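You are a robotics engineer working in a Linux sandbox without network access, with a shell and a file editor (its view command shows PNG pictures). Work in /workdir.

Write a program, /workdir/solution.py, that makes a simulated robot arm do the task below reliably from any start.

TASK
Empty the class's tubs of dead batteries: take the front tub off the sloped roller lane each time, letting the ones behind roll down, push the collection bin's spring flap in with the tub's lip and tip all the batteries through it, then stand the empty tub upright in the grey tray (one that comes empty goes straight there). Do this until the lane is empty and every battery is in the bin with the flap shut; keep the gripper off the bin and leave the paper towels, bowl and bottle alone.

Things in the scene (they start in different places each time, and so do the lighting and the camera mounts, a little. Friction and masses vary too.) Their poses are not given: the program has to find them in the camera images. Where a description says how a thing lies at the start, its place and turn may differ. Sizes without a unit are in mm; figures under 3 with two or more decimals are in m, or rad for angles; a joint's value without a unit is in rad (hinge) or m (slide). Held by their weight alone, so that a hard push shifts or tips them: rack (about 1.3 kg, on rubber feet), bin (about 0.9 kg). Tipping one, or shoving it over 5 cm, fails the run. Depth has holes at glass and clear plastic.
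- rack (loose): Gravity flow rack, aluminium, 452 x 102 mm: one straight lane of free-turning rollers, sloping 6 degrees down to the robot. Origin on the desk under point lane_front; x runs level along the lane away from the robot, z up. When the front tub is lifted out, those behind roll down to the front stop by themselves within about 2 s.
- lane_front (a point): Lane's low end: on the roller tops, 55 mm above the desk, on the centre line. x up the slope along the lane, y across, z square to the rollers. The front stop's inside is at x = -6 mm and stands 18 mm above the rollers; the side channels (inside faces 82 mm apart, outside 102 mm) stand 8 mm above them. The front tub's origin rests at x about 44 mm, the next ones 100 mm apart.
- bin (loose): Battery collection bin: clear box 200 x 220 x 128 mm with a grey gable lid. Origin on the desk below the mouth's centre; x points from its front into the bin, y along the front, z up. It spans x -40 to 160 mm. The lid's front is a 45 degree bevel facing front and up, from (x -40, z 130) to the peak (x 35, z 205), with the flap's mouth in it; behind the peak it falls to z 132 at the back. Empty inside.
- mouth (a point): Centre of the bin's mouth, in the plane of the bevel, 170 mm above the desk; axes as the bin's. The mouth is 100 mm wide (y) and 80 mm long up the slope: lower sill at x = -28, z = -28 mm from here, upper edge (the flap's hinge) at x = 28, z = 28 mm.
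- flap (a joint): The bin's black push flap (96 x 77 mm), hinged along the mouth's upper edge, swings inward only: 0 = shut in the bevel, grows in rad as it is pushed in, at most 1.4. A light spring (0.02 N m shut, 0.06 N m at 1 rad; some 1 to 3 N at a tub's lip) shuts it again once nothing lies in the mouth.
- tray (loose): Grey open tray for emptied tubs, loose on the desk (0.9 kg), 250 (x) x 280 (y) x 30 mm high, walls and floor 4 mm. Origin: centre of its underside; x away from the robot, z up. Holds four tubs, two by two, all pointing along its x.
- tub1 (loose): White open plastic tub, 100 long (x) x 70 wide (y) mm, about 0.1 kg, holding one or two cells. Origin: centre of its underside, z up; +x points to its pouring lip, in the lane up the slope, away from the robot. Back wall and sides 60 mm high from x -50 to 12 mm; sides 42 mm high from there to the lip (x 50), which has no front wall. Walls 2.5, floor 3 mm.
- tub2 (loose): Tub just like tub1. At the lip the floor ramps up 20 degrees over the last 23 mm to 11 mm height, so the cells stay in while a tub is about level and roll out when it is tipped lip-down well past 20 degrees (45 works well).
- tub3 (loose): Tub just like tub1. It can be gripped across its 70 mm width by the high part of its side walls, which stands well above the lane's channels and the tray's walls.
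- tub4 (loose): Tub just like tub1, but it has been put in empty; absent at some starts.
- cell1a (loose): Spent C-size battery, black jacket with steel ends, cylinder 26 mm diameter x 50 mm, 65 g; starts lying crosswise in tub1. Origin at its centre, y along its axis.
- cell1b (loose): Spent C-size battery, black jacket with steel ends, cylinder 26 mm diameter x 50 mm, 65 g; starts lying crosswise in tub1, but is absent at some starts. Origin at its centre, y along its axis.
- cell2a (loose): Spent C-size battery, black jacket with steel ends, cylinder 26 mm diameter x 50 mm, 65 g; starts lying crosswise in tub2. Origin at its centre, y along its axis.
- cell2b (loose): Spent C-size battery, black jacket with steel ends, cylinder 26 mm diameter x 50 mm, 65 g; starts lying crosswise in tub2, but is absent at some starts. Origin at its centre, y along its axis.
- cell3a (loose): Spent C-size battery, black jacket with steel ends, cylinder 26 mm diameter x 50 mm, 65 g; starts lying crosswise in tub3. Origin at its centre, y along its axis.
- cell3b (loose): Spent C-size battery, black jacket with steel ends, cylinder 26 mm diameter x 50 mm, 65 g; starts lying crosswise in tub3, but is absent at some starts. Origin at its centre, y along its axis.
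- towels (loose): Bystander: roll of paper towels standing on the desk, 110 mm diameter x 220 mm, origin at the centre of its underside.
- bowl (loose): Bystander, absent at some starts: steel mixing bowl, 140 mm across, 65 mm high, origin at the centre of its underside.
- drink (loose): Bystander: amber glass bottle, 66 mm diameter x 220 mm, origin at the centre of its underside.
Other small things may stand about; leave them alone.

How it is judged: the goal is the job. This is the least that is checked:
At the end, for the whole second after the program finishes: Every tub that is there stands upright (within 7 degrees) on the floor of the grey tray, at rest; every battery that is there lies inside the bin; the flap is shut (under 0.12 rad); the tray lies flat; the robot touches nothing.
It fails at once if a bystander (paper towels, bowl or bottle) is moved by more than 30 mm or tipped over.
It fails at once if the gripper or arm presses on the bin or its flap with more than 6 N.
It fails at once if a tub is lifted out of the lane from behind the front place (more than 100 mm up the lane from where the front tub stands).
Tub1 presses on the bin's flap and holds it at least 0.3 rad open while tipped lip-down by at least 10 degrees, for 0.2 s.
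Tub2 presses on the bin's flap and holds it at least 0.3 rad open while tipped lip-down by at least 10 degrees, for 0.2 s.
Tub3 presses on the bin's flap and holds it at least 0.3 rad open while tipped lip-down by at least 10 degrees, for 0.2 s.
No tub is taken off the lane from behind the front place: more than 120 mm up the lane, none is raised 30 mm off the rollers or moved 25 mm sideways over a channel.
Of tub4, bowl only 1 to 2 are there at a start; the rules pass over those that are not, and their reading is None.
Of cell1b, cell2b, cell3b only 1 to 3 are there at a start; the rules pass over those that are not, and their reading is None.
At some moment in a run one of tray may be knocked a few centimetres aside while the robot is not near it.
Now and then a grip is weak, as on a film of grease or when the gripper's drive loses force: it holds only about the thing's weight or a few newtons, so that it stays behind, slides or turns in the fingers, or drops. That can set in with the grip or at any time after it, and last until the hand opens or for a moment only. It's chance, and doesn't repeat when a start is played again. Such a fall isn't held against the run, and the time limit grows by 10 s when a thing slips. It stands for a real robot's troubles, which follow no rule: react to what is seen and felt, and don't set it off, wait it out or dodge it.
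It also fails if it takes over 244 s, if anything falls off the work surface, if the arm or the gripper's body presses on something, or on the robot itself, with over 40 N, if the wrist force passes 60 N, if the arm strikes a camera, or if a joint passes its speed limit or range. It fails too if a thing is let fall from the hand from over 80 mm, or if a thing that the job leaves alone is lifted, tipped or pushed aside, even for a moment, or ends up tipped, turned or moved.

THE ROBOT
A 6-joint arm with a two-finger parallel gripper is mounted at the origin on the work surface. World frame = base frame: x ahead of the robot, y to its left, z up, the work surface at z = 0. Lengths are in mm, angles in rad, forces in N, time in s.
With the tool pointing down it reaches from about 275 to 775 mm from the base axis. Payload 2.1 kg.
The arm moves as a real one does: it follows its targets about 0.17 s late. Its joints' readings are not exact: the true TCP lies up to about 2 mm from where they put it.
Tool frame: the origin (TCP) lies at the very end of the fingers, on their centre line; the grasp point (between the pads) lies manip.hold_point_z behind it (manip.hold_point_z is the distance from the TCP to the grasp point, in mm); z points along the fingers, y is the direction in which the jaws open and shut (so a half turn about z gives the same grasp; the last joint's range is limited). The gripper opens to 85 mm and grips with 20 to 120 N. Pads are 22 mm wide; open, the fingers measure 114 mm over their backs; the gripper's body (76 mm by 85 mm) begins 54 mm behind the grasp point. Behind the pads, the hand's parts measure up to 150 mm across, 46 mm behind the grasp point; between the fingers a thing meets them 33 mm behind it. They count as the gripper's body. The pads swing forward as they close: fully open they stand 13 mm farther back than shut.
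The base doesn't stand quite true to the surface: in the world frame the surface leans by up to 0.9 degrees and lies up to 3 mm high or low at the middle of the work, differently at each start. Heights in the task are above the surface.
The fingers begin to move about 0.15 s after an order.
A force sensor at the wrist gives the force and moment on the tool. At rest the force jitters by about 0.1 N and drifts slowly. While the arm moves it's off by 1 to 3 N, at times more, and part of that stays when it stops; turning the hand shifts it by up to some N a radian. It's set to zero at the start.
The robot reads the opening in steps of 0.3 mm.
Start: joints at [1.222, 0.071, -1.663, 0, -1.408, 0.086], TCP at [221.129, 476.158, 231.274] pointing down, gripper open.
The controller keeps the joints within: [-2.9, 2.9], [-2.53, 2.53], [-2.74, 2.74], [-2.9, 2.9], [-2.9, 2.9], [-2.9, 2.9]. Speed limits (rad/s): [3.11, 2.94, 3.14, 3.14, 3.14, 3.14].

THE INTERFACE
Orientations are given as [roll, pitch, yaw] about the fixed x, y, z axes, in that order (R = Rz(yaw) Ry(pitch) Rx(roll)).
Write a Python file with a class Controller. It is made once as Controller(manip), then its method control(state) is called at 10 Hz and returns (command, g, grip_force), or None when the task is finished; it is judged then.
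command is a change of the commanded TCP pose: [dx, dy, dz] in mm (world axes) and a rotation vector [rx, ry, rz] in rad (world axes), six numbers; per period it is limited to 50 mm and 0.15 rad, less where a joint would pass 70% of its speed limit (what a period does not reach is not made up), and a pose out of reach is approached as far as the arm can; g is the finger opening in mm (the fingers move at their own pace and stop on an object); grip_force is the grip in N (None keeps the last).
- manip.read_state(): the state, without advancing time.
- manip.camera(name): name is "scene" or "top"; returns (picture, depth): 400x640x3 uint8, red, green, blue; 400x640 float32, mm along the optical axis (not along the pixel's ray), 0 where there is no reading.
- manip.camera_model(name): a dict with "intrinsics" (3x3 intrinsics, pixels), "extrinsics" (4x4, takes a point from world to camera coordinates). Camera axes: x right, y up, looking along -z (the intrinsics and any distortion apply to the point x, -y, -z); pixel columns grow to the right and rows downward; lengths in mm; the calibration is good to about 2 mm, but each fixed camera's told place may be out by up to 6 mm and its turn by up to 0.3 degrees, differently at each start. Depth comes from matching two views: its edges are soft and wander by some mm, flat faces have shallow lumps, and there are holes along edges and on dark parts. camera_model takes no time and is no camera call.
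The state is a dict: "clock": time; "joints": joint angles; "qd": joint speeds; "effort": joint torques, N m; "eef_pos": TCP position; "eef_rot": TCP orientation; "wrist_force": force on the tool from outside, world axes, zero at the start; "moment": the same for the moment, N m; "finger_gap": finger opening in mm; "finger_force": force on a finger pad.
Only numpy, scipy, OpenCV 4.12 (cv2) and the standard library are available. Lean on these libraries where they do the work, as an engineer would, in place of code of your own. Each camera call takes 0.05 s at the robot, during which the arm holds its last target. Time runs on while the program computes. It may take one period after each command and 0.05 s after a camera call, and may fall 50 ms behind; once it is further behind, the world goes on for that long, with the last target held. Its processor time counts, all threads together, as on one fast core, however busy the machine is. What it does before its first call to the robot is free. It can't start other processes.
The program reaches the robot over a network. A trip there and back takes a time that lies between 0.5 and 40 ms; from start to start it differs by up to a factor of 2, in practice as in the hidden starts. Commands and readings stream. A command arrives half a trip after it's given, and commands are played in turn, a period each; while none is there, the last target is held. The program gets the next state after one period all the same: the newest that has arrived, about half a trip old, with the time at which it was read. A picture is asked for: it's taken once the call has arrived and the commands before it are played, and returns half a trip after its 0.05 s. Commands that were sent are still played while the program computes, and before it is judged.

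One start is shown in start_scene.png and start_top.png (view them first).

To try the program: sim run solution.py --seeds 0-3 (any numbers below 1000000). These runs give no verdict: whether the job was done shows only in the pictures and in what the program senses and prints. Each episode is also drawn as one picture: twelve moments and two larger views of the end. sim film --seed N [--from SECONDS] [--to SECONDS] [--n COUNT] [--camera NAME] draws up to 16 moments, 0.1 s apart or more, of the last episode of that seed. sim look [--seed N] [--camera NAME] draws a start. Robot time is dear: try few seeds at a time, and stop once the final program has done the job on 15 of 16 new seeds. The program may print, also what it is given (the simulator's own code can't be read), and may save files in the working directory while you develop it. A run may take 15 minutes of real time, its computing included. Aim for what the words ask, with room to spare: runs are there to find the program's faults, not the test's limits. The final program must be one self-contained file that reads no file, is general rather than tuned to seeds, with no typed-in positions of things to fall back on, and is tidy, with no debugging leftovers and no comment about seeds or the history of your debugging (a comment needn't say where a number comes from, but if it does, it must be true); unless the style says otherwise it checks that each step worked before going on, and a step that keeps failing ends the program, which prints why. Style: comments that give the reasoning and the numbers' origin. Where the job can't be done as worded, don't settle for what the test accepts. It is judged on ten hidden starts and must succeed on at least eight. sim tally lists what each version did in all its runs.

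View /workdir/start_scene.png

View /workdir/start_top.png

```bash
cd /workdir; ls -la; sim --help; sim run --help; sim look --help; sim film --help; nproc; python3 -c "import matplotlib; print(matplotlib.__version__)"; python3 --version
```

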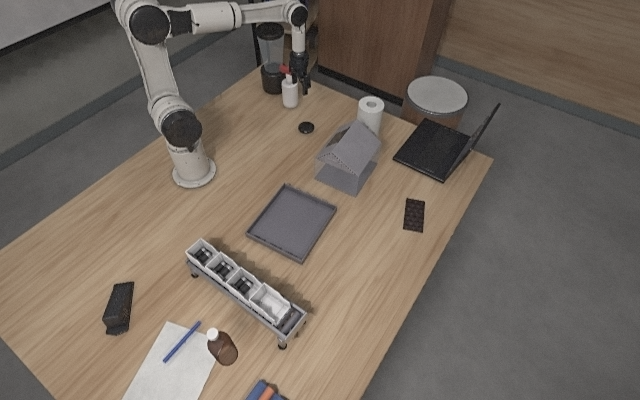

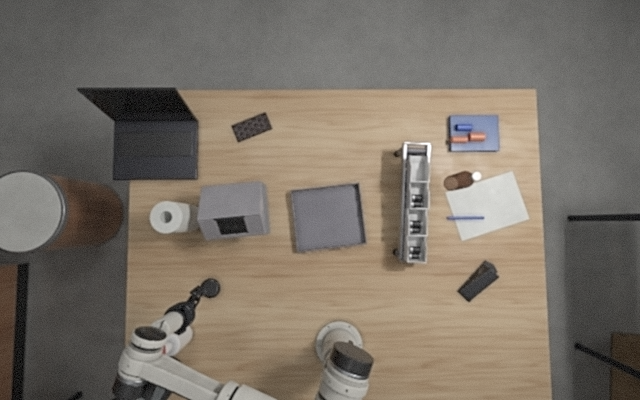

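```text
total 724
drwxr-xr-x  3 agent agent   4096 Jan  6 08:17 .
drwxr-xr-x 23 root  root    4096 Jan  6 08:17 ..
drwxr-xr-x  2 agent agent   4096 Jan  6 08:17 pics
-rw-r--r--  1 agent agent 356032 Jan  1  1970 start_scene.png
-rw-r--r--  1 agent agent 368910 Jan  1  1970 start_top.png
usage: sim [-h] {run,look,film,tally} ...

positional arguments:
  {run,look,film,tally}

options:
  -h, --help            show this help message and exit
usage: sim run [-h] [--seeds SEEDS] [--film] program

positional arguments:
  program

options:
  -h, --help     show this help message and exit
  --seeds SEEDS
  --film
usage: sim look [-h] [--seed SEED] [--camera CAMERA]

options:
  -h, --help       show this help message and exit
  --seed SEED
  --camera CAMERA
usage: sim film [-h] [--seed SEED] [--from START] [--to STOP] [--n N]
                [--camera CAMERA]

options:
  -h, --help       show this help message and exit
  --seed SEED
  --from START
  --to STOP
  --n N
  --camera CAMERA
4
Python 3.13.15
Traceback (most recent call last):
  File "<string>", line 1, in <module>
    import matplotlib; print(matplotlib.__version__)
    ^^^^^^^^^^^^^^^^^
ModuleNotFoundError: No module named 'matplotlib'
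```

```bash
cd /workdir; mkdir -p data; cat > grab.py <<'E'
import numpy as np, pickle, os, time
class Controller:
    def __init__(s, m):
        s.m=m
    def control(s, st):
        m=s.m
        d={'state':st,'hold':m.hold_point_z}
        for n in ('top','scene'):
            d[n]=[m.camera(n) for _ in range(4)]
            d[n+'_model']=m.camera_model(n)
        k=len(os.listdir('/workdir/data'))
        pickle.dump(d,open('/workdir/data/g%d_%d.pkl'%(k,os.getpid()),'wb'))
        print(k,os.getpid(),st,m.hold_point_z,d['top_model'],d['scene_model'],[a for a in dir(m) if a[0]!='_'])
        return None
E
time sim run grab.py --seeds 0-0; ls data pics
```

```text
seed 0: ran (2.02 s)
  peaks (forces smoothed over 0.04 s; joint_speed as a share of its limit): {'wrist_N': 0.04, 'joint_speed': 0.0}
  printed:
    0 877 {'clock': 0.0, 'joints': array([ 1.22249499e+00,  7.09486576e-02, -1.66332508e+00,  7.26086971e-05,
           -1.40770601e+00,  8.64848474e-02]), 'qd': array([ 0.00023989, -0.00019407, -0.00119224, -0.00025346,  0.0003142 ,
           -0.00019456]), 'effort': array([ 3.20272750e-03, -2.42887915e+01,  2.39531916e+01, -8.51722143e-01,
           -1.96856828e-02,  2.26118744e-02]), 'eef_pos': array([221.09779192, 476.13270889, 231.07533974]), 'eef_rot': array([-3.14155472e+00,  3.91832604e-04,  1.13599834e+00]), 'wrist_force': array([0., 0., 0.]), 'moment': array([-4.39764178e-05, -6.18762248e-04,  3.74295719e-04]), 'finger_force': 0.0, 'finger_gap': 85.425} 18.700000000000003 {'intrinsics': array([[330.14330099,   0.        , 318.08046172],
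           [  0.        , 330.14330099, 200.80464267],
           [  0.        ,   0.        ,   1.        ]]), 'extrinsics': array([[-7.35132383e-03, -9.99952294e-01, -6.43182004e-03,
             8.70884119e+01],
           [ 9.96555027e-01, -7.85739184e-03,  8.25611216e-02,
            -5.91088975e+02],
           [-8.26077202e-02, -5.80272906e-03,  9.96565248e-01,
            -1.29554747e+03],
           [ 0.00000000e+00,  0.00000000e+00,  0.00000000e+00,
             1.00000000e+00]])} {'intrinsics': array([[362.09649598,   0.        , 317.51333635],
           [  0.        , 362.09649598, 201.15884496],
           [  0.        ,   0.        ,   1.        ]]), 'extrinsics': array([[ 8.16861228e-01,  5.76812746e-01,  4.97893904e-03,
            -5.21400098e+02],
           [-4.63480380e-01,  6.51176666e-01,  6.00961635e-01,
             1.20250932e+02],
           [ 3.43400162e-01, -4.93209900e-01,  7.99262362e-01,
            -1.60385225e+03],
           [ 0.00000000e+00,  0.00000000e+00,  0.00000000e+00,
             1.00000000e+00]])} ['Unreachable', 'camera', 'camera_model', 'hold_point_z', 'read_state']
1 run
data:
g0_877.pkl

pics:

real	0m7.720s
user	0m0.018s
sys	0m0.011s
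```

```bash
cd /workdir; sed -i "s/print(k,.*/print(k)/" grab.py; for i in 1 2 3 4 5 6 7 8 9 10 11; do sim run grab.py --seeds $i-$i | tail -2|head -1; done; ls data pics; python3 -c "import cv2,scipy;print(cv2.__version__,scipy.__version__)"
```

```text
    1
    2
    3
    4
    5
    6
    7
    8
    9
    10
    11
data:
g0_877.pkl
g10_4433.pkl
g11_4787.pkl
g1_1247.pkl
g2_1601.pkl
g3_1955.pkl
g4_2309.pkl
g5_2663.pkl
g6_3017.pkl
g7_3371.pkl
g8_3725.pkl
g9_4079.pkl

pics:
4.12.0 1.16.1
```

```bash
cd /workdir; cat > u.py <<'E'
import numpy as np,pickle,glob,cv2
def load(k): return pickle.load(open(glob.glob('/workdir/data/g%d_*'%k)[0],'rb'))
def cloud(dep,m):
    K=m['intrinsics'];T=np.linalg.inv(m['extrinsics'])
    v,u=np.mgrid[:400,:640]
    p=np.stack([(u-K[0,2])/K[0,0]*dep,-(v-K[1,2])/K[1,1]*dep,-dep],-1)
    return p@T[:3,:3].T+T[:3,3]
E
cat > v1.py <<'E'
from u import *
for n in('top','scene'):
    ims=[load(k)[n][0][0][...,::-1] for k in range(12)]
    cv2.imwrite(f'pics/all_{n}.png',np.vstack([np.hstack(ims[i:i+3]) for i in range(0,12,3)]))
for k in range(12):
    d=load(k); print([np.linalg.inv(d[n+'_model']['extrinsics'])[:3,3].round() for n in('top','scene')], d['top_model']['intrinsics'][0,0])
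E
python3 v1.py
```

View /workdir/pics/all_top.png

View /workdir/pics/all_scene.png

```text
[array([ 483.,   75., 1340.]), array([1032., -569., 1212.])] 330.1433009851658
[array([ 482.,   98., 1360.]), array([1049., -579., 1171.])] 330.1433009851658
[array([ 473.,   99., 1364.]), array([1048., -565., 1195.])] 330.1433009851658
[array([ 469.,   91., 1361.]), array([1033., -573., 1204.])] 330.1433009851658
[array([ 478.,   87., 1366.]), array([1059., -539., 1202.])] 330.1433009851658
[array([ 475.,   91., 1349.]), array([1039., -586., 1191.])] 330.1433009851658
[array([ 516.,   79., 1355.]), array([1047., -567., 1203.])] 330.1433009851658
[array([ 452.,   71., 1343.]), array([1018., -590., 1172.])] 330.1433009851658
[array([ 504.,  107., 1355.]), array([1072., -558., 1174.])] 330.1433009851658
[array([ 489.,  103., 1364.]), array([1052., -545., 1186.])] 330.1433009851658
[array([ 516.,   79., 1371.]), array([1047., -560., 1192.])] 330.1433009851658
[array([ 464.,   95., 1366.]), array([1020., -536., 1203.])] 330.1433009851658
```

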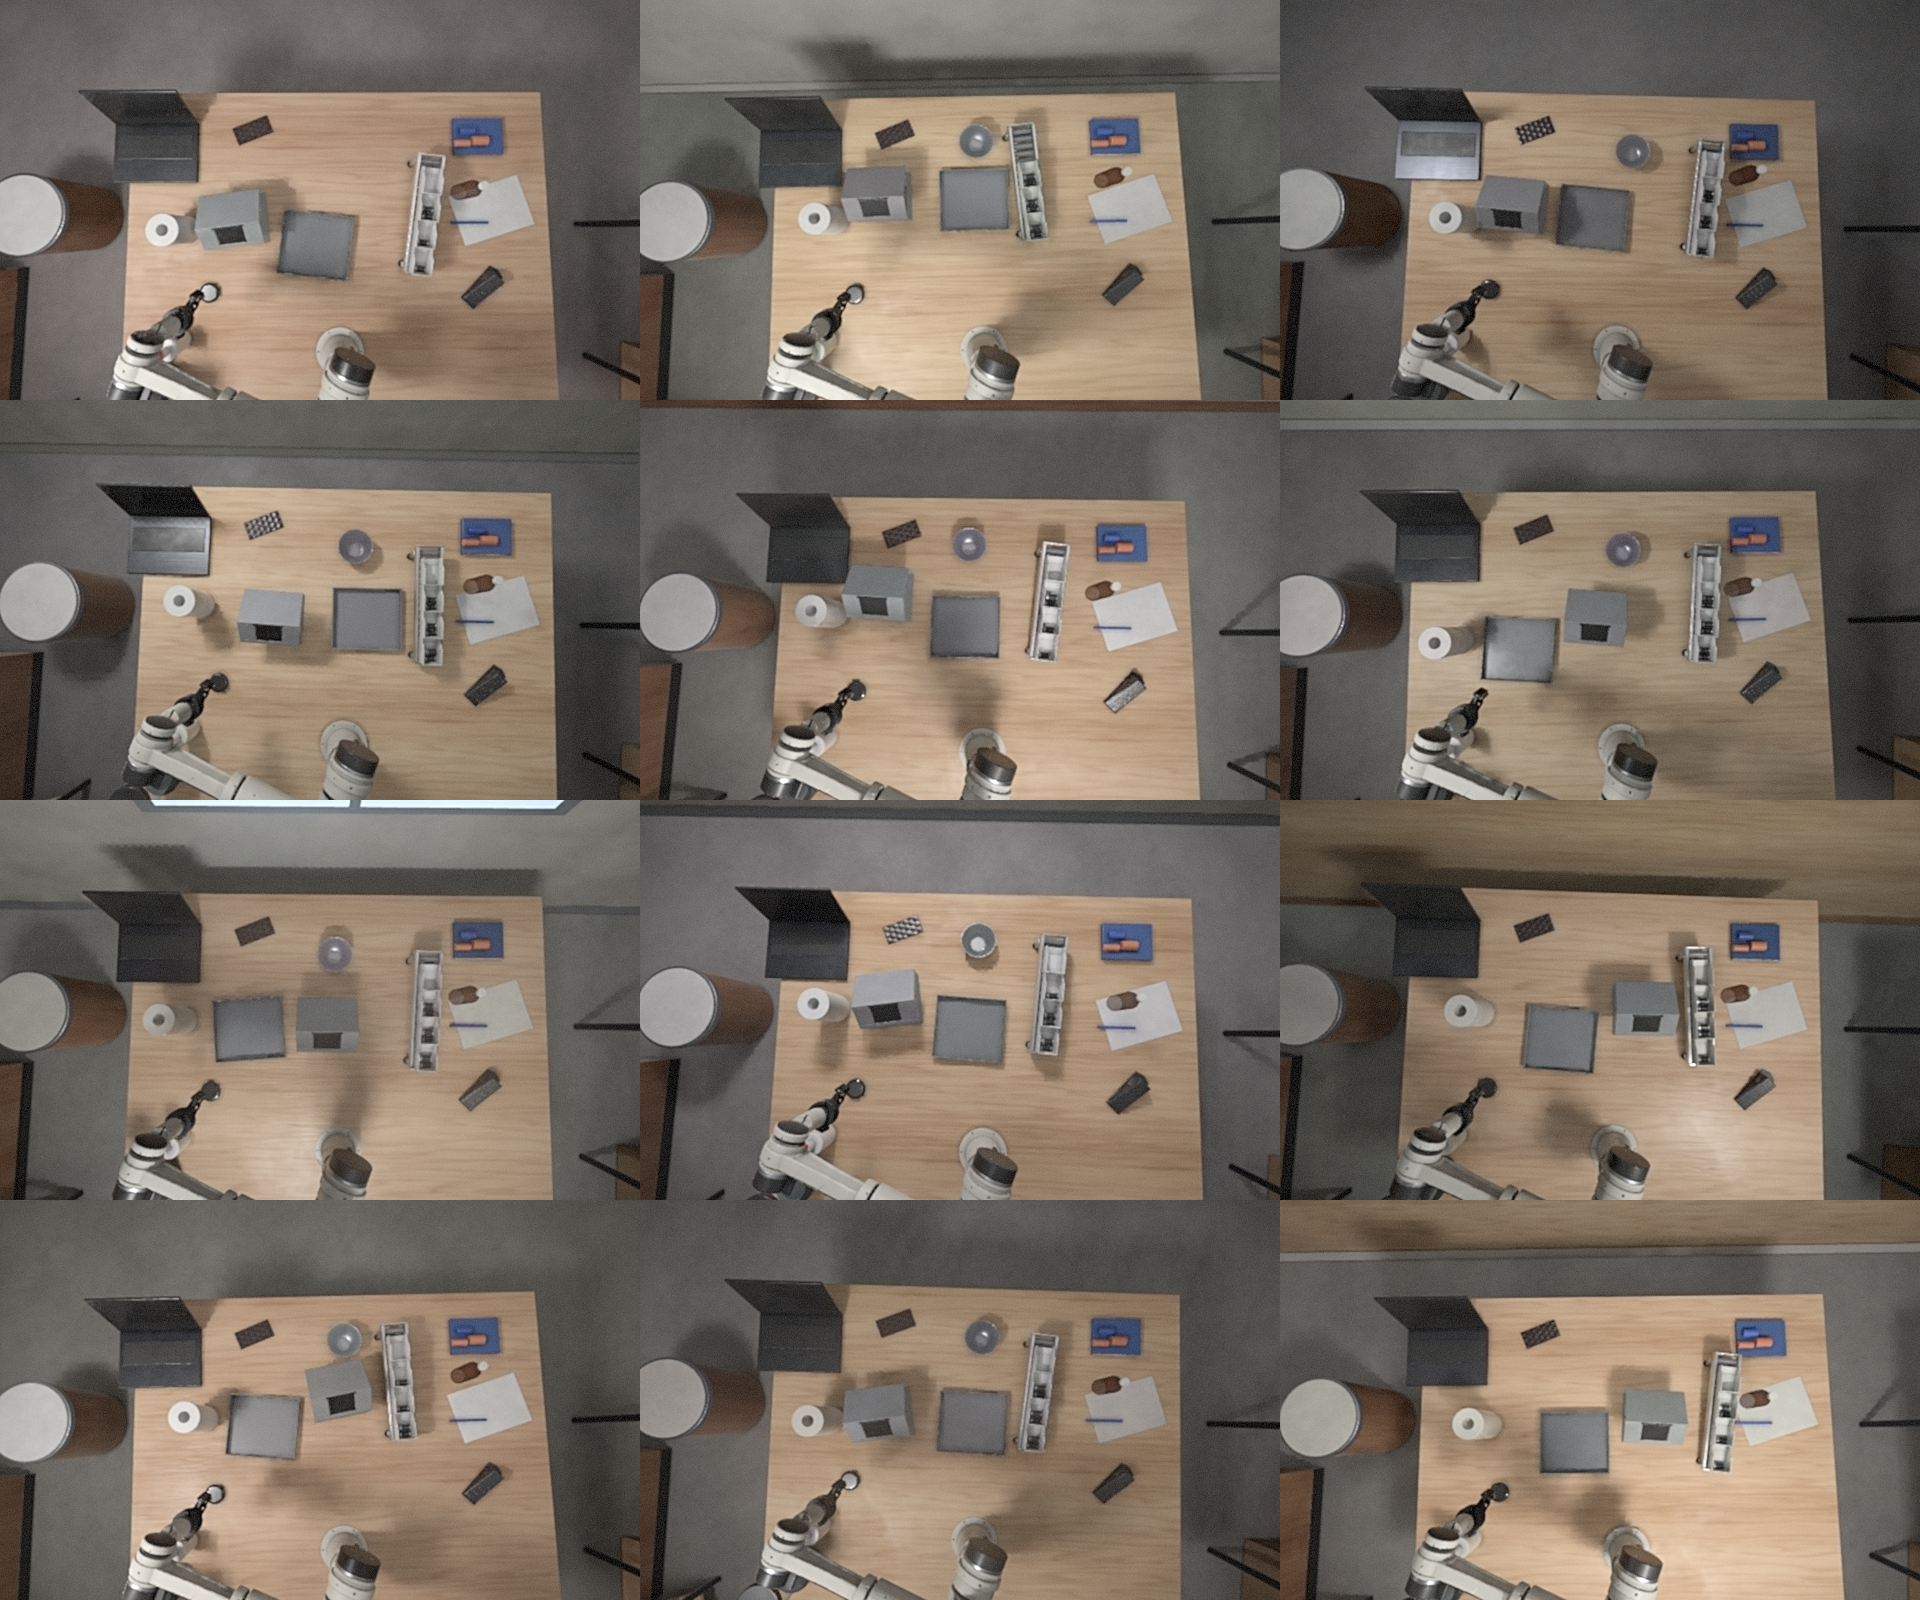

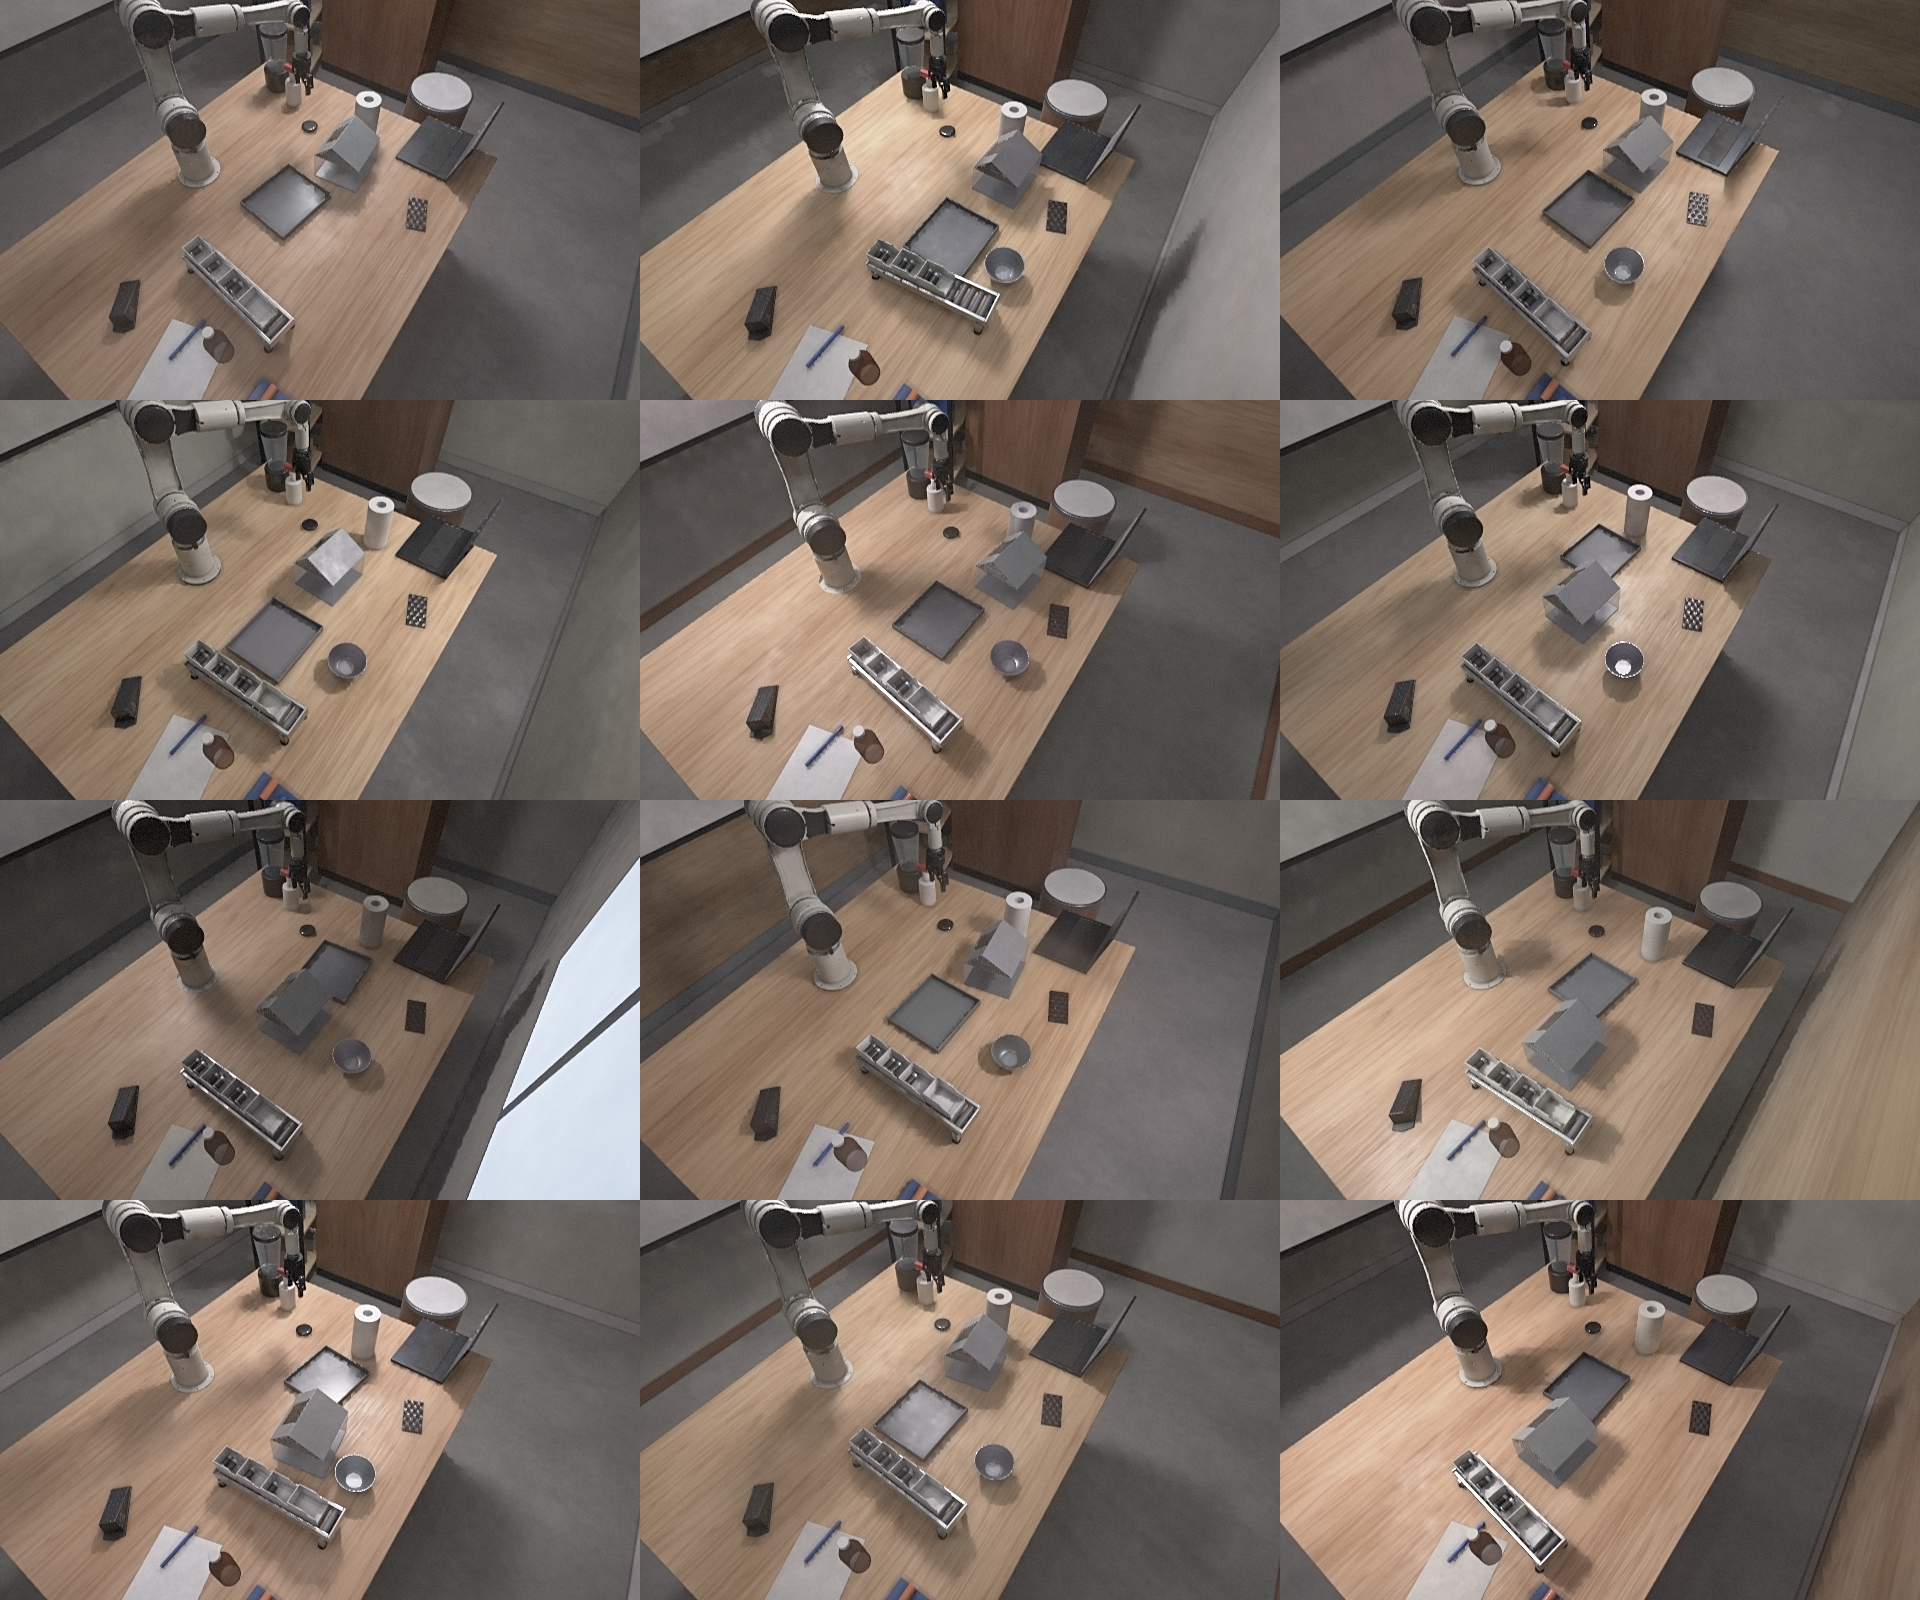

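```bash
cd /workdir; cat > v2.py <<'E'
from u import *
import sys
k=int(sys.argv[1]);d=load(k)
rows=[]
for n,(x0,y0,x1,y1) in(('top',(140,110,460,290)),('scene',(150,110,470,360))):
    im=np.mean([a[0] for a in d[n]],0).astype(np.uint8)[...,::-1]
    D=np.array([a[1] for a in d[n]]);ok=(D>0)
    print(n,'temporal sd',np.median(D.std(0)[ok.all(0)]))
    dep=D.sum(0)/np.maximum(ok.sum(0),1)
    z=cloud(dep,d[n+'_model'])[...,2]
    c=cv2.applyColorMap(np.clip((z+20)*255/230,0,255).astype(np.uint8),cv2.COLORMAP_TURBO);c[dep==0]=0
    rows.append(np.hstack([cv2.resize(a[y0:y1,x0:x1],None,fx=3,fy=3,interpolation=i) for a,i in((im,cv2.INTER_CUBIC),(c,0))]))
cv2.imwrite('pics/a.png',np.vstack(rows))
E
python3 v2.py 9
```

View /workdir/pics/a.png

```text
top temporal sd 3.429268
scene temporal sd 4.102064
```

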